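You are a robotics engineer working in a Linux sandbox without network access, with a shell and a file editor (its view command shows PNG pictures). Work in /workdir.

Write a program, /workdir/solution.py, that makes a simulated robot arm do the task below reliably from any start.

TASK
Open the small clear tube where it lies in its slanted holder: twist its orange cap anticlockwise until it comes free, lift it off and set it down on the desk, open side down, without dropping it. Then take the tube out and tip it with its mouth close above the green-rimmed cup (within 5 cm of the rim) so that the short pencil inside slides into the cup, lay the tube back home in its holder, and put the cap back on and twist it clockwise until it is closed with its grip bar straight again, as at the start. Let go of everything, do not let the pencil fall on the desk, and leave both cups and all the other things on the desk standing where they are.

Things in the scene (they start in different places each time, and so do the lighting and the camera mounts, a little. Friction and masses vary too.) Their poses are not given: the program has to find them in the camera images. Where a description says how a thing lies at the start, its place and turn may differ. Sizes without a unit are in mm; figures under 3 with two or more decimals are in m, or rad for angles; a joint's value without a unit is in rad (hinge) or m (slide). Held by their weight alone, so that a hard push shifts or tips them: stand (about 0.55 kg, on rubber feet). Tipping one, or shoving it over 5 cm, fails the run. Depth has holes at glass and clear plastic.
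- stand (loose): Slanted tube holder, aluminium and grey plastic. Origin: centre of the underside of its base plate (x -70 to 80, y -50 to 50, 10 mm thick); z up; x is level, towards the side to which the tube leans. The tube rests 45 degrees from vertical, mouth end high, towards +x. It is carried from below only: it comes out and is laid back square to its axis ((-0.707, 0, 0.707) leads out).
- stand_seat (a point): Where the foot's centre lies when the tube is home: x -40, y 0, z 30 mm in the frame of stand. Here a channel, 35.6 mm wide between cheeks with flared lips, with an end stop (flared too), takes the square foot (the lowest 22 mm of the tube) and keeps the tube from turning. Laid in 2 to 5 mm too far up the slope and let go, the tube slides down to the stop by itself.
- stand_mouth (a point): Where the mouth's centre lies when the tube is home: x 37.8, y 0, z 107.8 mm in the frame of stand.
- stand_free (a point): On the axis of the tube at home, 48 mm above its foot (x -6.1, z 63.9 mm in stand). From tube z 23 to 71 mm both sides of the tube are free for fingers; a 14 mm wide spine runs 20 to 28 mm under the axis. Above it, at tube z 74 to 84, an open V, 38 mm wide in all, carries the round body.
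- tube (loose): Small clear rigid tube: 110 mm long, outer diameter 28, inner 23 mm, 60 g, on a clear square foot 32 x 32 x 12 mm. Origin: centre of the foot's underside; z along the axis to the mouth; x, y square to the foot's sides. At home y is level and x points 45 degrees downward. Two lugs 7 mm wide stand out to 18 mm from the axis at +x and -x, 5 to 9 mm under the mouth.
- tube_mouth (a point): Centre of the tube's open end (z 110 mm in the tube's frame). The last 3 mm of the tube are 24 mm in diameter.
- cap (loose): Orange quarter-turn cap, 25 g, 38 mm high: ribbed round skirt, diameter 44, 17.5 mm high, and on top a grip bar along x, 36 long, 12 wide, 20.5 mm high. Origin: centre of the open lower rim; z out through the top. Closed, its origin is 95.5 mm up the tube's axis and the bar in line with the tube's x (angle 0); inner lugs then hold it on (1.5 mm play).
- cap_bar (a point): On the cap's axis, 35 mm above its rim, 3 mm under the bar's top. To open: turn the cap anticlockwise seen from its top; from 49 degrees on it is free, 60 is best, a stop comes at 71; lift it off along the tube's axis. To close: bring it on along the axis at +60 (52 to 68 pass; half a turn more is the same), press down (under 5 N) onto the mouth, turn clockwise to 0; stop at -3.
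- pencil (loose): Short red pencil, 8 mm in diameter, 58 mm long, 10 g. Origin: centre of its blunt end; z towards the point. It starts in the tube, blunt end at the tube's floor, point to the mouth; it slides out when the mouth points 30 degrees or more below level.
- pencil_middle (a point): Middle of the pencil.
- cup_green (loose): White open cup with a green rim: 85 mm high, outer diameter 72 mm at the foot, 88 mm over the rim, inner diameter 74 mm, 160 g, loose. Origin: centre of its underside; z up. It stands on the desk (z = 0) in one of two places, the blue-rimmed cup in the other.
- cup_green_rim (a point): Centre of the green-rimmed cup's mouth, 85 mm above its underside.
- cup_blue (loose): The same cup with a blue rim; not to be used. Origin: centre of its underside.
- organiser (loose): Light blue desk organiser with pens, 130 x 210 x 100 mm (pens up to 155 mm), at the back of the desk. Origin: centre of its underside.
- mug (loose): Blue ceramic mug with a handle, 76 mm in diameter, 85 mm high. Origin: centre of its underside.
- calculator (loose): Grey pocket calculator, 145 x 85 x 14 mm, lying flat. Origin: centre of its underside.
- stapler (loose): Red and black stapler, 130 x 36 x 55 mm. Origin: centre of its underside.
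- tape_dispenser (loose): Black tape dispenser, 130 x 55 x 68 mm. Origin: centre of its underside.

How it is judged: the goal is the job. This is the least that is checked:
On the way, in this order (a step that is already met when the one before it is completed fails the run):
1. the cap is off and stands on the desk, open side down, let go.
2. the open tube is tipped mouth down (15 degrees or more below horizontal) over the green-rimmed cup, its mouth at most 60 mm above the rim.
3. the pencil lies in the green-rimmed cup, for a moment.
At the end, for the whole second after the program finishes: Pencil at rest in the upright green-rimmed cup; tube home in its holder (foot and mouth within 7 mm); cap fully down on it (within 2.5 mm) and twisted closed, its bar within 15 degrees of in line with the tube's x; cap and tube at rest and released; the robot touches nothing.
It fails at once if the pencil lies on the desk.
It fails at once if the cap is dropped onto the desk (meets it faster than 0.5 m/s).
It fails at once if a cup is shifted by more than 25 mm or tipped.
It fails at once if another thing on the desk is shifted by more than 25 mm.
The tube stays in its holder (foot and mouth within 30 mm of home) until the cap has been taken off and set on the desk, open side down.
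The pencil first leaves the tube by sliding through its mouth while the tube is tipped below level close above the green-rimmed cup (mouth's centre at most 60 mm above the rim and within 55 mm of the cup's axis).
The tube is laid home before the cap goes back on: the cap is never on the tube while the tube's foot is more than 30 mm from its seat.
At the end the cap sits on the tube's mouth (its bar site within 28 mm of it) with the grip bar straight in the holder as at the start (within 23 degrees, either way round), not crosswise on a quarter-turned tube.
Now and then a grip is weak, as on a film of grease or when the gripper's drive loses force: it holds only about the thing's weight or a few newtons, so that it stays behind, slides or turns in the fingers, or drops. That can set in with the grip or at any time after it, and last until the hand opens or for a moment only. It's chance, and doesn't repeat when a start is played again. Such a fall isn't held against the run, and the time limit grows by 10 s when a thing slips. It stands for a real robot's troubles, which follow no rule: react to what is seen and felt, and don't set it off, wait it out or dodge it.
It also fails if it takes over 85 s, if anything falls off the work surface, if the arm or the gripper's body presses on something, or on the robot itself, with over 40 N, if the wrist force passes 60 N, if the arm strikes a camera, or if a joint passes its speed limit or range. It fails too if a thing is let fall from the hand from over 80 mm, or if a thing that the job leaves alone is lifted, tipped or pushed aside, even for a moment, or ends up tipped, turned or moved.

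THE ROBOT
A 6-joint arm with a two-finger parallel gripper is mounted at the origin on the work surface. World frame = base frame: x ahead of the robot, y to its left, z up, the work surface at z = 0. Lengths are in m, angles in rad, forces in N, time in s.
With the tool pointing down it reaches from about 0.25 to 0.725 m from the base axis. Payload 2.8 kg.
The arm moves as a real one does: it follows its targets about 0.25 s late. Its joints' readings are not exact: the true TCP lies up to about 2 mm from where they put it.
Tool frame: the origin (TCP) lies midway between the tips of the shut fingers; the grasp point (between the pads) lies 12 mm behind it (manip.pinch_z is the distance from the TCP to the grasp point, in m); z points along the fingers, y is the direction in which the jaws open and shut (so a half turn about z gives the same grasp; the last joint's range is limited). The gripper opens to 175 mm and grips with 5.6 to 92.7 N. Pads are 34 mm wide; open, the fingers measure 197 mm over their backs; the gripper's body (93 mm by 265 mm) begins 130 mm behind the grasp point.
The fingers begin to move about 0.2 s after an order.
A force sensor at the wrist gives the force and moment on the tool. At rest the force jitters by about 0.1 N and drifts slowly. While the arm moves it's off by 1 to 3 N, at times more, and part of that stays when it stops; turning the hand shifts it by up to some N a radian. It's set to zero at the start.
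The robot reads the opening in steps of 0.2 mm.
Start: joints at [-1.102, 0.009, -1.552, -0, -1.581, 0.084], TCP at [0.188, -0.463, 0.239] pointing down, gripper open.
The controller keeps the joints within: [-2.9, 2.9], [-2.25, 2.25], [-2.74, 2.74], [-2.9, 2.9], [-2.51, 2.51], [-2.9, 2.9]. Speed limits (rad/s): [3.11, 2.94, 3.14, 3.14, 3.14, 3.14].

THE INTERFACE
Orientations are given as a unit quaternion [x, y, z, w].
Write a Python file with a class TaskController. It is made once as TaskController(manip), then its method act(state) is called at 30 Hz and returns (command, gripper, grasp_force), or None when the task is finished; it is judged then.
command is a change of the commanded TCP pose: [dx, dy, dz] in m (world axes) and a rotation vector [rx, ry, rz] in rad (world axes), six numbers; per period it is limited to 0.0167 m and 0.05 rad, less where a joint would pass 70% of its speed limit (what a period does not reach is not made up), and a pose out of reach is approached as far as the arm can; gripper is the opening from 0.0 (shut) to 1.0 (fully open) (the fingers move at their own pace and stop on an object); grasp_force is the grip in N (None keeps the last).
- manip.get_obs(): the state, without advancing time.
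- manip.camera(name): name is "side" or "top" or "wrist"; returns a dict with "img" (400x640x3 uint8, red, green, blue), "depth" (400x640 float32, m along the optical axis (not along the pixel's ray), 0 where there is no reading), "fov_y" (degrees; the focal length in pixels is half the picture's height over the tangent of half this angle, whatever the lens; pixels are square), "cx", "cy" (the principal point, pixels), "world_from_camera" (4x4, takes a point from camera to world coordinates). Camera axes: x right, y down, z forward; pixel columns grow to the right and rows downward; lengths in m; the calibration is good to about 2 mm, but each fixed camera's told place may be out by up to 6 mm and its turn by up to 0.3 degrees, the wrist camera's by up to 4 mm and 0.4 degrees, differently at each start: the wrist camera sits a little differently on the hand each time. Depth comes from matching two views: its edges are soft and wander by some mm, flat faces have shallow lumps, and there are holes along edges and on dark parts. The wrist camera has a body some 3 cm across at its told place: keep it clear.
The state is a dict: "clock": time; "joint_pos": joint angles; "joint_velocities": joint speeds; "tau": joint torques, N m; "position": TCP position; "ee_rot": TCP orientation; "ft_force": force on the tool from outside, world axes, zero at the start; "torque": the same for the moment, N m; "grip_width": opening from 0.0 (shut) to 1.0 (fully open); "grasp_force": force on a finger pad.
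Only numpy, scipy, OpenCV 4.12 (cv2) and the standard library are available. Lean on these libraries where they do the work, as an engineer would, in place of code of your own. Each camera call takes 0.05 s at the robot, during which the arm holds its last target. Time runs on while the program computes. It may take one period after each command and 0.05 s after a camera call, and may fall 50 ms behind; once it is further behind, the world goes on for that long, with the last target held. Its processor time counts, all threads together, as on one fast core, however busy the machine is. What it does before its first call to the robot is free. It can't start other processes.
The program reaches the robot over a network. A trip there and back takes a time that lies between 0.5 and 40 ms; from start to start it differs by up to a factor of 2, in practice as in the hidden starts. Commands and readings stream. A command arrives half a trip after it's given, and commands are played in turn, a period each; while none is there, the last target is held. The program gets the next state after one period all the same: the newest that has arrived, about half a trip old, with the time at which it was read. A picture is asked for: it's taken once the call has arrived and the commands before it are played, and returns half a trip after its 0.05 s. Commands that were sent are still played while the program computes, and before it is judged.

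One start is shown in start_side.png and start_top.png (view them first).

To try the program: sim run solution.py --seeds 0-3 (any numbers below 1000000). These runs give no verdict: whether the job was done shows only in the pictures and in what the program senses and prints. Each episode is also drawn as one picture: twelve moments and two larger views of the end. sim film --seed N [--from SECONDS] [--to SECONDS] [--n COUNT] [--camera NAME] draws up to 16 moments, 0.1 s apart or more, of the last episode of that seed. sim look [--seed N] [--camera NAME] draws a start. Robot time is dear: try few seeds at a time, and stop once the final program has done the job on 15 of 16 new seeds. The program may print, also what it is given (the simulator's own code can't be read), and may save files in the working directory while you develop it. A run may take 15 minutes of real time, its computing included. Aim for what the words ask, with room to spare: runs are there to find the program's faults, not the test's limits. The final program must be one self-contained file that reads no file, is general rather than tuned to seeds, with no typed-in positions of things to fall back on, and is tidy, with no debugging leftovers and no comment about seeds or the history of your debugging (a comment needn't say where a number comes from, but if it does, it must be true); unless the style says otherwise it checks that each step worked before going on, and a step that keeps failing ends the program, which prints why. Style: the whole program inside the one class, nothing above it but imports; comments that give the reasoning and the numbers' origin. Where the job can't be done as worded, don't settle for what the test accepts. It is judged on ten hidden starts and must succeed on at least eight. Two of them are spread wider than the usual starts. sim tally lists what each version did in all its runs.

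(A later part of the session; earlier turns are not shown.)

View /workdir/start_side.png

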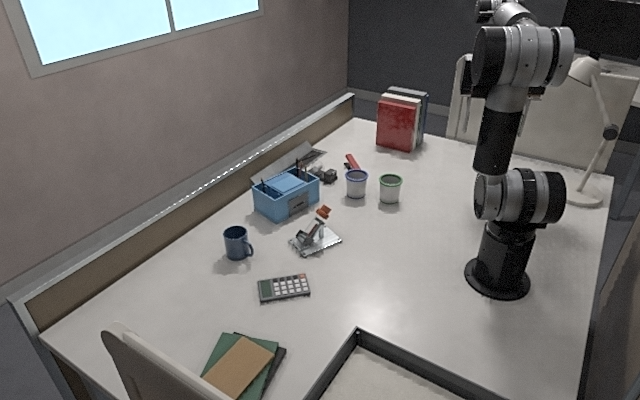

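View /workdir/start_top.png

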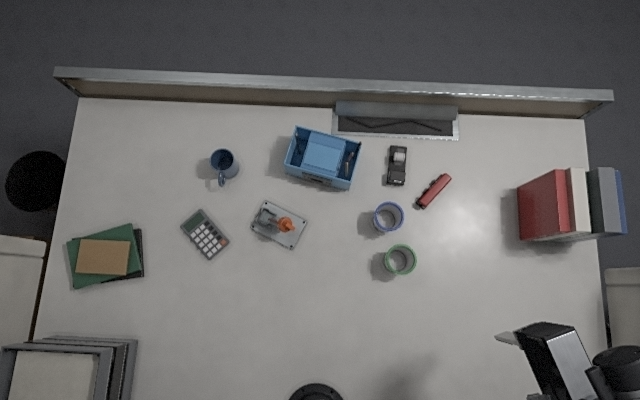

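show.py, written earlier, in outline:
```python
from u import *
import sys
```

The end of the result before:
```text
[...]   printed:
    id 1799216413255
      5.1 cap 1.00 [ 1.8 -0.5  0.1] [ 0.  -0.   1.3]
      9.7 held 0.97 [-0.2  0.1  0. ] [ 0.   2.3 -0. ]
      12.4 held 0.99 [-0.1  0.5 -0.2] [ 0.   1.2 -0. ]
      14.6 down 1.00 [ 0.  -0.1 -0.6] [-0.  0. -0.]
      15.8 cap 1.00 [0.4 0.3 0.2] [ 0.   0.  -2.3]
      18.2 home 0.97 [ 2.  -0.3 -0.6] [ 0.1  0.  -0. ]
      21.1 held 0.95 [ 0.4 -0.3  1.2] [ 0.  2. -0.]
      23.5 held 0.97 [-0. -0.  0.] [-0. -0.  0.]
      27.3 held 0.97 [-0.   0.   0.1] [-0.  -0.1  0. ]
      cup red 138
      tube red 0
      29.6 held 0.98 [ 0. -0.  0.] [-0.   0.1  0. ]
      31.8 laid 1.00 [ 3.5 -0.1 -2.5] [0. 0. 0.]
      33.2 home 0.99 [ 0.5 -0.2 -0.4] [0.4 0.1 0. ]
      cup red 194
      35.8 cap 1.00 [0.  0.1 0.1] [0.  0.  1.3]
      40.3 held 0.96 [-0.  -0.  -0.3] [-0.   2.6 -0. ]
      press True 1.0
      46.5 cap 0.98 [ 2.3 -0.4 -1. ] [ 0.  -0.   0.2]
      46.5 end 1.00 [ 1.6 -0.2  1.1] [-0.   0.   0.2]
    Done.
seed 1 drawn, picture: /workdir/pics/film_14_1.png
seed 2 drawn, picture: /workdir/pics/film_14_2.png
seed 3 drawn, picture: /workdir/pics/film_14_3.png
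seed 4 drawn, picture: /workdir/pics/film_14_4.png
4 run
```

```bash
cd /workdir; sed -i "s/if r is None: _pk/if r is None or len(s._log)%300==0: _pk/; s/s._id='%d'%(_tm.time()\*1000)/s._id='%d%03d'%(_tm.time()*10,np.random.default_rng().integers(1000))/" hook.txt; sim film --seed 1 --from 41 --to 56 --n 2 --camera wrist;  sim film --seed 1 --from 55.9 --to 56.2 --n 2 --camera wrist; python3 show.py 413255
```

View /workdir/a.png

View /workdir/b.png

```text
picture: /workdir/pics/part_0_1.png
picture: /workdir/pics/part_1_1.png
```

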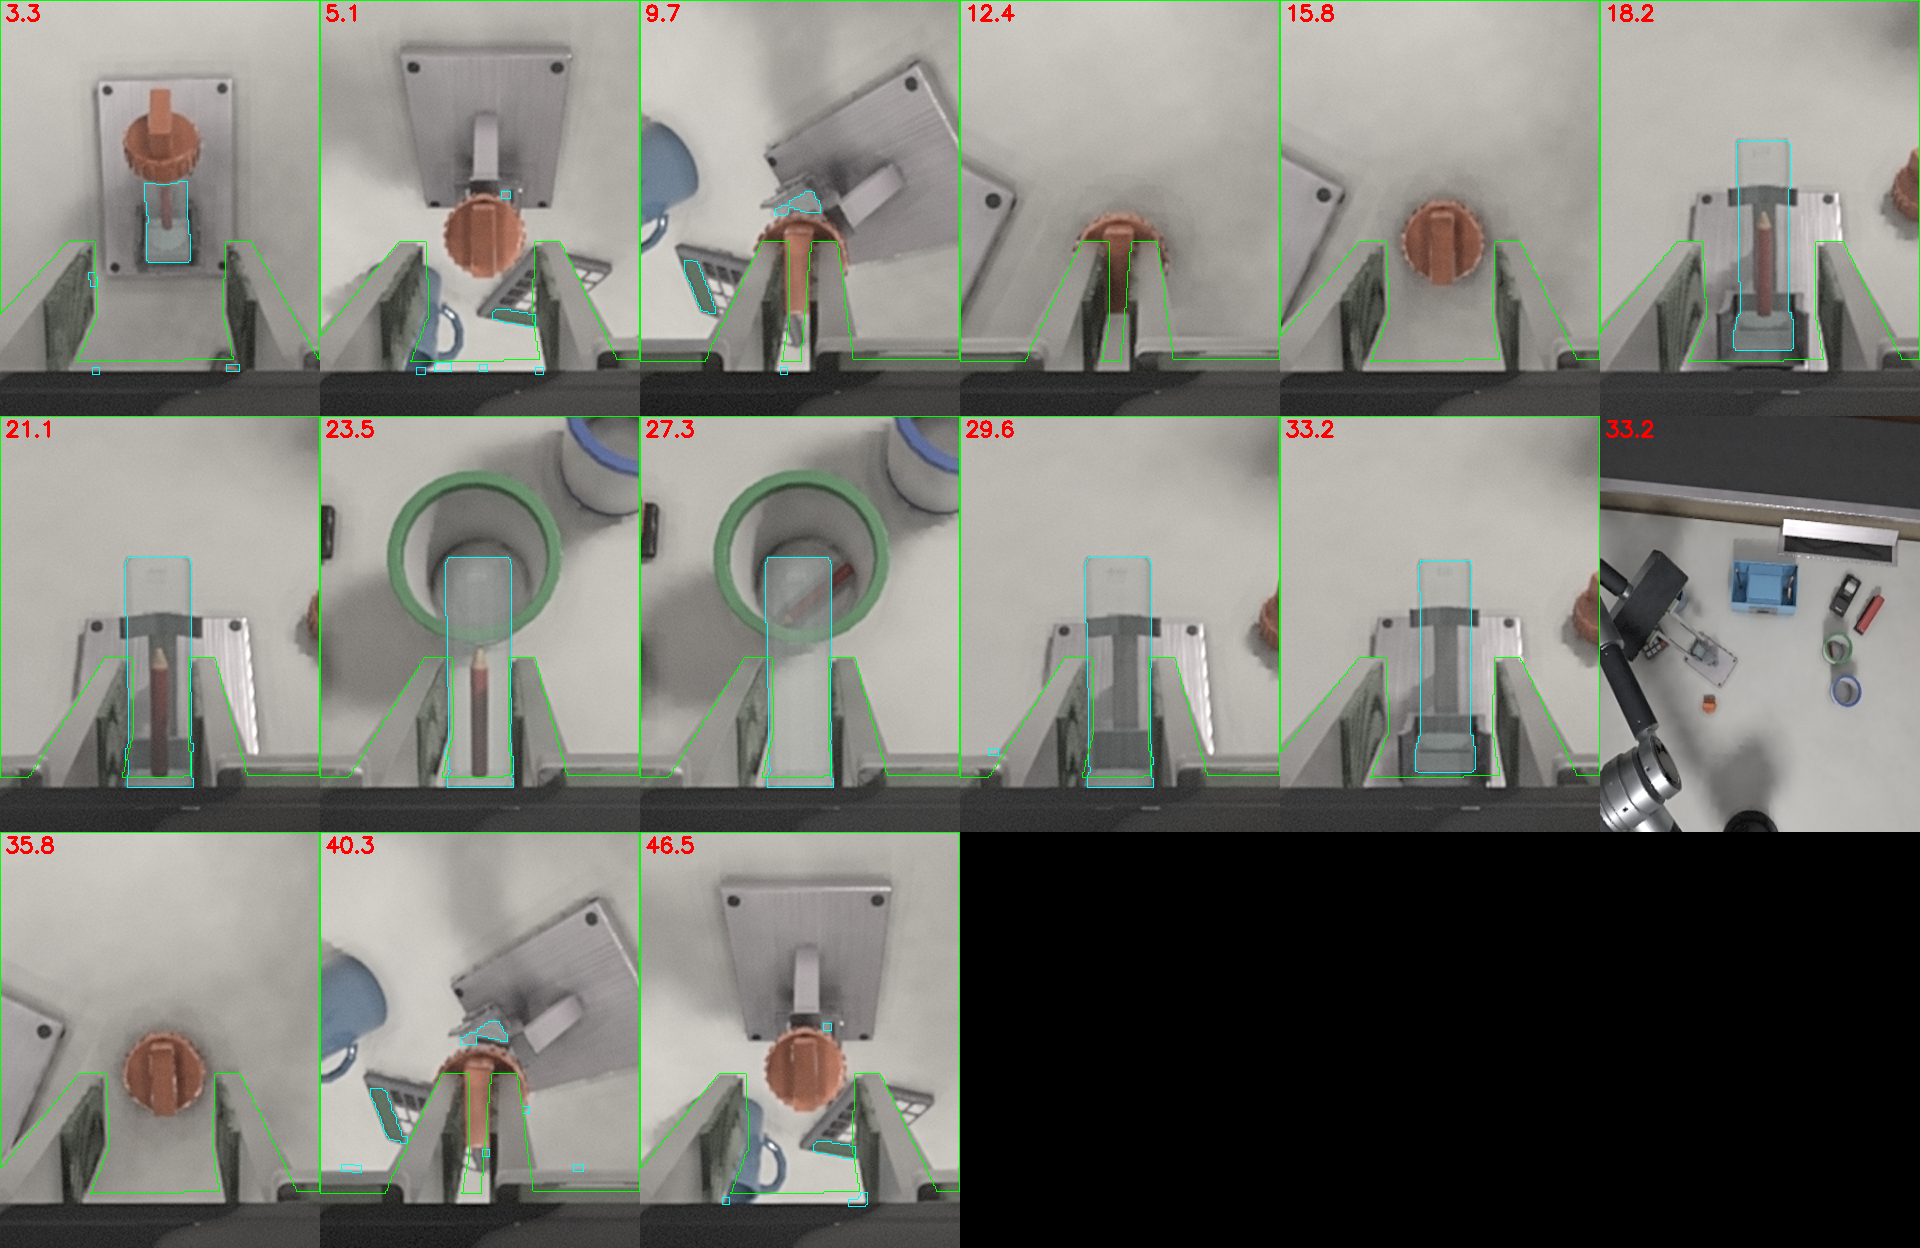

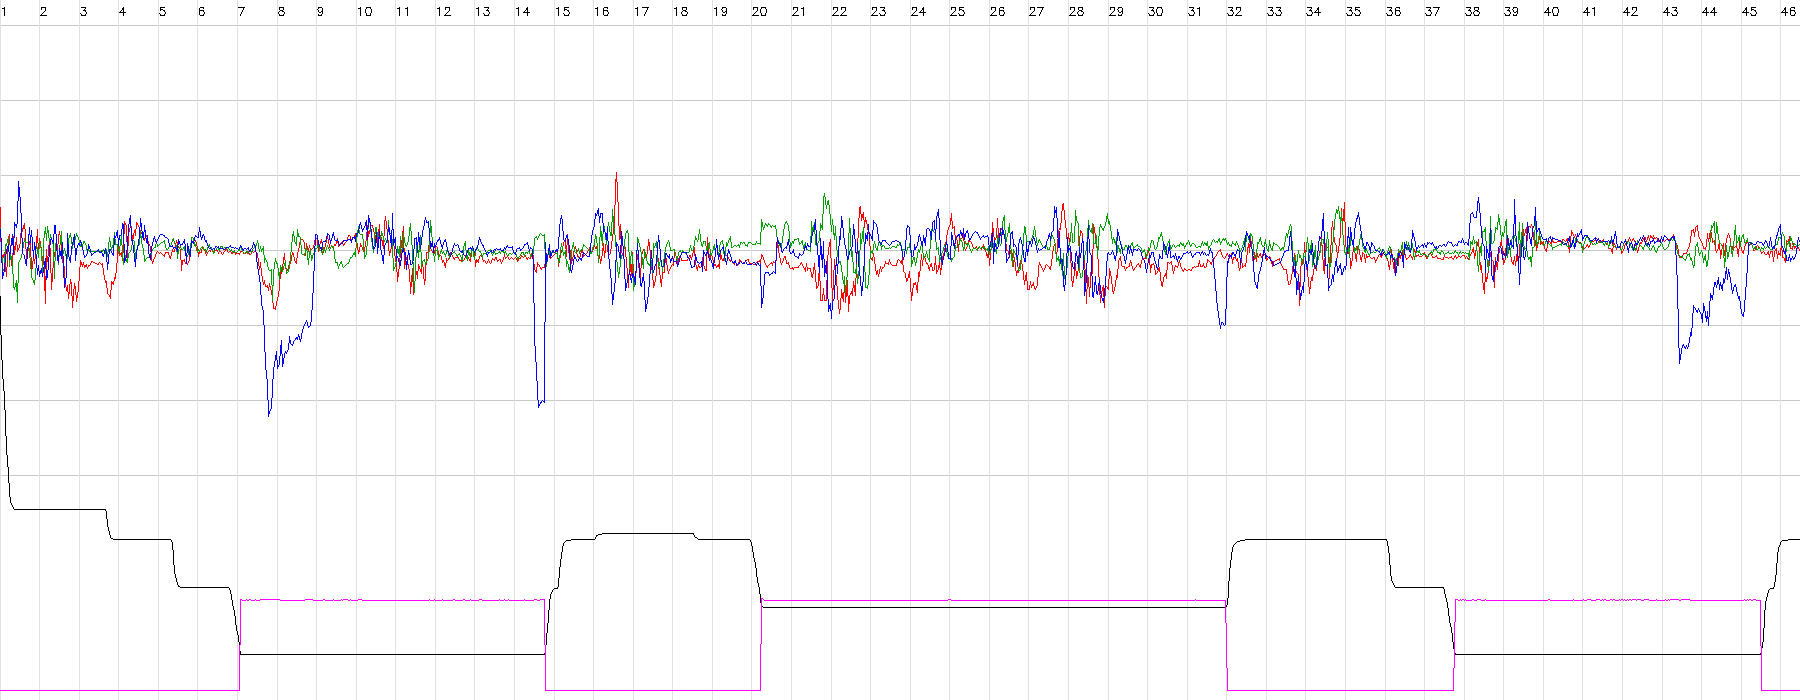

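View /workdir/pics/part_0_1.png

```bash
cd /workdir; cat > t2.py <<'E'
from show import *
np.set_printoptions(precision=2,suppress=True,linewidth=200)
log,views,at=load(sys.argv[1])
for a,b in zip(sys.argv[2::2],sys.argv[3::2]):
  p0=None
  for st,T,o in log:
    if float(a)<st['clock']<float(b):
        if p0 is None: p0=st['position'];R0=R.from_quat(st['ee_rot']).as_matrix()
        print('%.2f'%st['clock'],(T[:3,3]-p0)@R0*1e3,(st['position']-p0)@R0*1e3,st['ft_force']@R0,round(st['grip_width']*175,1),round(st['grasp_force'],1))
  print()
E
python3 t2.py 413255 6.7 8.6 43.1 44
```

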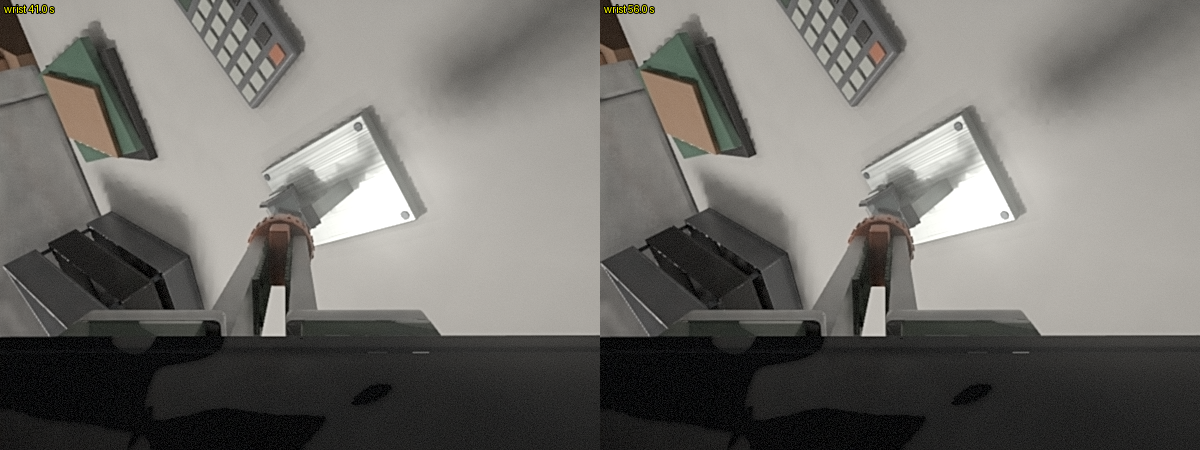

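```text
6.72 [0.15 0.11 0.33] [0. 0. 0.] [0.08 0.07 0.2 ] 34.1 0.0
6.75 [0.15 0.11 0.33] [0.   0.01 0.01] [-0.13  0.01  0.19] 34.1 0.0
6.78 [0.15 0.11 0.33] [0.01 0.02 0.02] [-0.16  0.09  0.17] 34.1 0.0
6.82 [0.15 0.11 0.33] [0.   0.03 0.03] [-0.04 -0.    0.32] 33.3 0.0
6.85 [0.15 0.11 0.33] [0.   0.03 0.04] [-0.23  0.05  0.16] 31.3 0.0
6.88 [0.15 0.11 0.33] [0.01 0.05 0.05] [-0.21 -0.14  0.16] 28.9 0.0
6.92 [0.15 0.11 0.33] [0.01 0.04 0.05] [-0.11 -0.05  0.09] 26.1 0.0
6.95 [0.15 0.11 0.33] [0.01 0.05 0.05] [-0.28 -0.14  0.15] 23.3 0.0
6.98 [0.15 0.11 0.33] [0.01 0.06 0.06] [-0.22 -0.18  0.08] 20.4 0.0
7.02 [0.15 0.11 0.33] [0.01 0.05 0.06] [-0.25 -0.05  0.04] 17.4 0.0
7.05 [0.15 0.11 0.33] [0.01 0.06 0.06] [-0.32 -0.01  0.09] 14.3 0.0
7.08 [0.15 0.11 0.33] [0.01 0.06 0.07] [-0.1   0.26  0.28] 11.9 30.3
7.12 [0.15 0.11 0.33] [0.02 0.07 0.07] [-0.02 -0.01  0.11] 11.9 30.0
7.15 [0.15 0.11 0.33] [0.02 0.07 0.07] [-0.22 -0.19 -0.03] 11.9 30.0
7.18 [0.15 0.11 0.33] [0.02 0.07 0.07] [-0.25 -0.26  0.09] 11.9 30.0
7.22 [0.15 0.14 0.33] [0.02 0.07 0.07] [-0.17 -0.09  0.02] 11.9 30.0
7.25 [0.15 0.18 0.33] [0.02 0.07 0.07] [-0.22 -0.11  0.1 ] 11.9 30.0
7.28 [0.15 0.23 0.33] [0.01 0.07 0.07] [-0.09 -0.22  0.18] 11.9 30.0
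7.32 [0.15 0.3  0.33] [0.01 0.07 0.07] [-0.28 -0.1  -0.1 ] 11.9 30.0
7.35 [0.16 0.38 0.33] [0.02 0.07 0.06] [-0.2  -0.16  0.12] 11.9 30.0
7.38 [0.16 0.48 0.33] [0.02 0.07 0.07] [-0.    0.01  0.19] 11.9 30.0
7.42 [0.17 0.59 0.33] [0.01 0.07 0.07] [-0.14  0.1   0.51] 11.9 30.0
7.45 [0.18 0.71 0.33] [0.02 0.07 0.07] [-0.02  0.29  0.22] 11.9 30.0
7.48 [0.2  0.84 0.32] [0.05 0.12 0.09] [-0.21  0.31 -0.48] 11.9 30.0
7.52 [0.21 0.98 0.32] [0.11 0.18 0.13] [-0.19  0.65 -1.11] 11.9 30.0
7.55 [0.23 1.13 0.3 ] [0.16 0.24 0.16] [-1.28 -0.06 -1.85] 11.9 30.0
7.58 [0.25 1.29 0.28] [0.2  0.29 0.18] [-0.85  0.3  -2.42] 11.9 30.0
7.62 [0.28 1.45 0.26] [0.24 0.33 0.21] [-1.48 -0.01 -3.57] 11.9 30.0
7.65 [0.31 1.62 0.23] [0.24 0.38 0.24] [-2.26  0.39 -4.07] 11.9 30.0
7.68 [0.34 1.79 0.19] [0.28 0.44 0.27] [-2.07 -0.67 -5.82] 11.9 30.0
7.72 [0.38 1.96 0.14] [0.32 0.48 0.31] [-2.48 -0.34 -7.68] 11.9 30.0
7.75 [0.42 2.13 0.08] [0.38 0.48 0.35] [-2.44 -0.64 -8.88] 11.9 30.0
7.78 [0.47 2.3  0.  ] [0.41 0.52 0.38] [ -2.83  -0.89 -11.08] 11.9 30.0
7.82 [ 0.53  2.48 -0.07] [0.44 0.59 0.39] [ -2.45  -0.97 -10.77] 11.9 30.0
7.85 [ 0.6   2.65 -0.14] [0.46 0.68 0.38] [ -3.03  -0.76 -10.55] 11.9 30.0
7.88 [ 0.66  2.81 -0.21] [0.5  0.81 0.37] [-3.83 -2.62 -9.26] 11.9 30.0
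7.92 [ 0.73  2.98 -0.26] [0.52 0.94 0.35] [-4.17 -0.5  -8.05] 11.9 30.0
7.95 [ 0.8   3.16 -0.31] [0.55 1.1  0.33] [-3.96  0.53 -7.21] 11.9 30.0
7.98 [ 0.88  3.33 -0.36] [0.6  1.27 0.32] [-3.63  0.19 -6.75] 11.9 30.0
8.02 [ 0.97  3.49 -0.41] [0.62 1.44 0.31] [-3.46  0.22 -7.88] 11.9 30.0
8.05 [ 1.06  3.65 -0.46] [0.65 1.63 0.29] [-3.11 -0.91 -7.54] 11.9 30.0
8.08 [ 1.17  3.79 -0.51] [0.71 1.81 0.28] [-1.64 -0.41 -6.65] 11.9 30.0
8.12 [ 1.28  3.94 -0.55] [0.78 2.   0.28] [-1.89 -0.44 -6.05] 11.9 30.0
8.15 [ 1.39  4.07 -0.6 ] [0.85 2.2  0.27] [-1.67 -0.79 -7.79] 11.9 30.0
8.18 [ 1.51  4.19 -0.65] [0.94 2.4  0.28] [-0.69 -0.74 -7.03] 11.9 30.0
8.22 [ 1.62  4.31 -0.7 ] [1.03 2.6  0.28] [-1.28 -0.16 -6.77] 11.9 30.0
8.25 [ 1.73  4.42 -0.74] [1.1  2.79 0.28] [-2.12 -0.54 -6.88] 11.9 30.0
8.28 [ 1.83  4.53 -0.79] [1.18 2.97 0.28] [-1.81 -0.53 -6.61] 11.9 30.0
8.32 [ 1.94  4.62 -0.83] [1.25 3.15 0.28] [-1.31 -0.55 -5.78] 11.9 30.0
8.35 [ 2.04  4.71 -0.87] [1.33 3.33 0.29] [-1.    0.13 -6.22] 11.9 30.0
8.38 [ 2.15  4.79 -0.92] [1.4  3.5  0.29] [ 0.39  0.72 -6.35] 11.9 30.0
8.42 [ 2.25  4.87 -0.96] [1.49 3.69 0.31] [ 0.59  1.1  -6.14] 11.9 30.0
8.45 [ 2.34  4.94 -1.  ] [1.58 3.88 0.34] [-0.    0.9  -6.02] 11.9 30.0
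8.48 [ 2.41  5.   -1.04] [1.67 4.05 0.36] [-0.47  0.83 -5.81] 11.9 30.0
8.52 [ 2.49  5.06 -1.08] [1.74 4.21 0.38] [ 0.82  1.12 -6.  ] 11.9 30.0
8.55 [ 2.55  5.1  -1.12] [1.8  4.35 0.39] [ 0.61  0.62 -5.61] 11.9 30.0
8.58 [ 2.61  5.13 -1.16] [1.86 4.47 0.39] [ 1.07  0.01 -6.1 ] 11.9 30.0

43.12 [0.02 0.14 1.17] [0. 0. 0.] [0.71 0.09 0.84] 11.9 30.0
43.15 [0.02 0.14 1.27] [-0.   -0.    0.11] [0.69 0.25 0.63] 11.9 30.0
43.18 [0.02 0.14 1.37] [-0.    0.    0.21] [0.68 0.51 0.66] 11.9 30.0
43.22 [0.03 0.14 1.47] [-0.01 -0.    0.31] [0.68 0.75 0.6 ] 11.9 30.0
43.25 [0.03 0.14 1.57] [-0.01 -0.    0.42] [0.86 0.63 0.92] 11.9 30.0
43.28 [0.03 0.14 1.67] [-0.01 -0.    0.52] [1.02 0.68 0.77] 11.9 30.0
43.32 [0.03 0.14 1.77] [-0.01 -0.    0.62] [0.65 0.65 0.87] 11.9 30.0
43.35 [0.03 0.14 1.87] [-0.01 -0.    0.72] [0.54 0.63 0.39] 11.9 30.0
43.38 [0.03 0.14 0.8 ] [ 0.01 -0.06  0.8 ] [ 0.32 -0.15 -2.4 ] 11.9 30.0
43.42 [0.02 0.13 0.77] [ 0.04 -0.13  0.85] [-0.09 -0.28 -5.51] 11.9 30.0
43.45 [0.02 0.09 0.73] [ 0.05 -0.16  0.89] [-0.48 -0.44 -7.57] 11.9 30.0
43.48 [0.01 0.05 0.69] [ 0.04 -0.19  0.92] [-0.49 -0.43 -6.68] 11.9 30.0
43.52 [ 0.   -0.02  0.66] [ 0.03 -0.2   0.93] [-0.45 -0.45 -6.43] 11.9 30.0
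43.55 [ 0.   -0.1   0.63] [ 0.04 -0.21  0.93] [-0.25 -0.58 -6.32] 11.9 30.0
43.58 [-0.   -0.19  0.59] [ 0.03 -0.21  0.93] [-0.22 -0.67 -6.59] 11.9 30.0
43.62 [-0.   -0.3   0.56] [ 0.04 -0.21  0.93] [-0.26 -0.59 -6.36] 11.9 30.0
43.65 [ 0.   -0.41  0.52] [ 0.04 -0.21  0.93] [-0.02 -0.32 -6.55] 11.9 30.0
43.68 [ 0.01 -0.54  0.49] [ 0.05 -0.21  0.93] [ 0.33 -0.22 -6.1 ] 11.9 30.0
43.72 [ 0.03 -0.68  0.46] [ 0.05 -0.2   0.93] [ 0.58 -0.63 -5.51] 11.9 30.0
43.75 [ 0.05 -0.83  0.43] [ 0.05 -0.2   0.93] [ 1.31 -0.53 -5.72] 11.9 30.0
43.78 [ 0.08 -0.99  0.42] [ 0.05 -0.2   0.93] [ 1.43 -1.12 -3.71] 11.9 30.0
43.82 [ 0.12 -1.16  0.4 ] [ 0.04 -0.19  0.94] [ 0.94 -0.92 -3.83] 11.9 30.0
43.85 [ 0.16 -1.33  0.38] [ 0.04 -0.18  0.94] [ 1.47  0.26 -3.88] 11.9 30.0
43.88 [ 0.21 -1.5   0.36] [ 0.05 -0.18  0.93] [ 1.59  0.59 -4.17] 11.9 30.0
43.92 [ 0.26 -1.68  0.35] [ 0.04 -0.19  0.94] [ 0.95  0.05 -3.91] 11.9 30.0
43.95 [ 0.32 -1.86  0.33] [ 0.04 -0.18  0.94] [ 0.81 -0.29 -4.1 ] 11.9 30.0
43.98 [ 0.38 -2.05  0.31] [ 0.04 -0.18  0.94] [ 0.55  0.04 -4.27] 11.9 30.0
```

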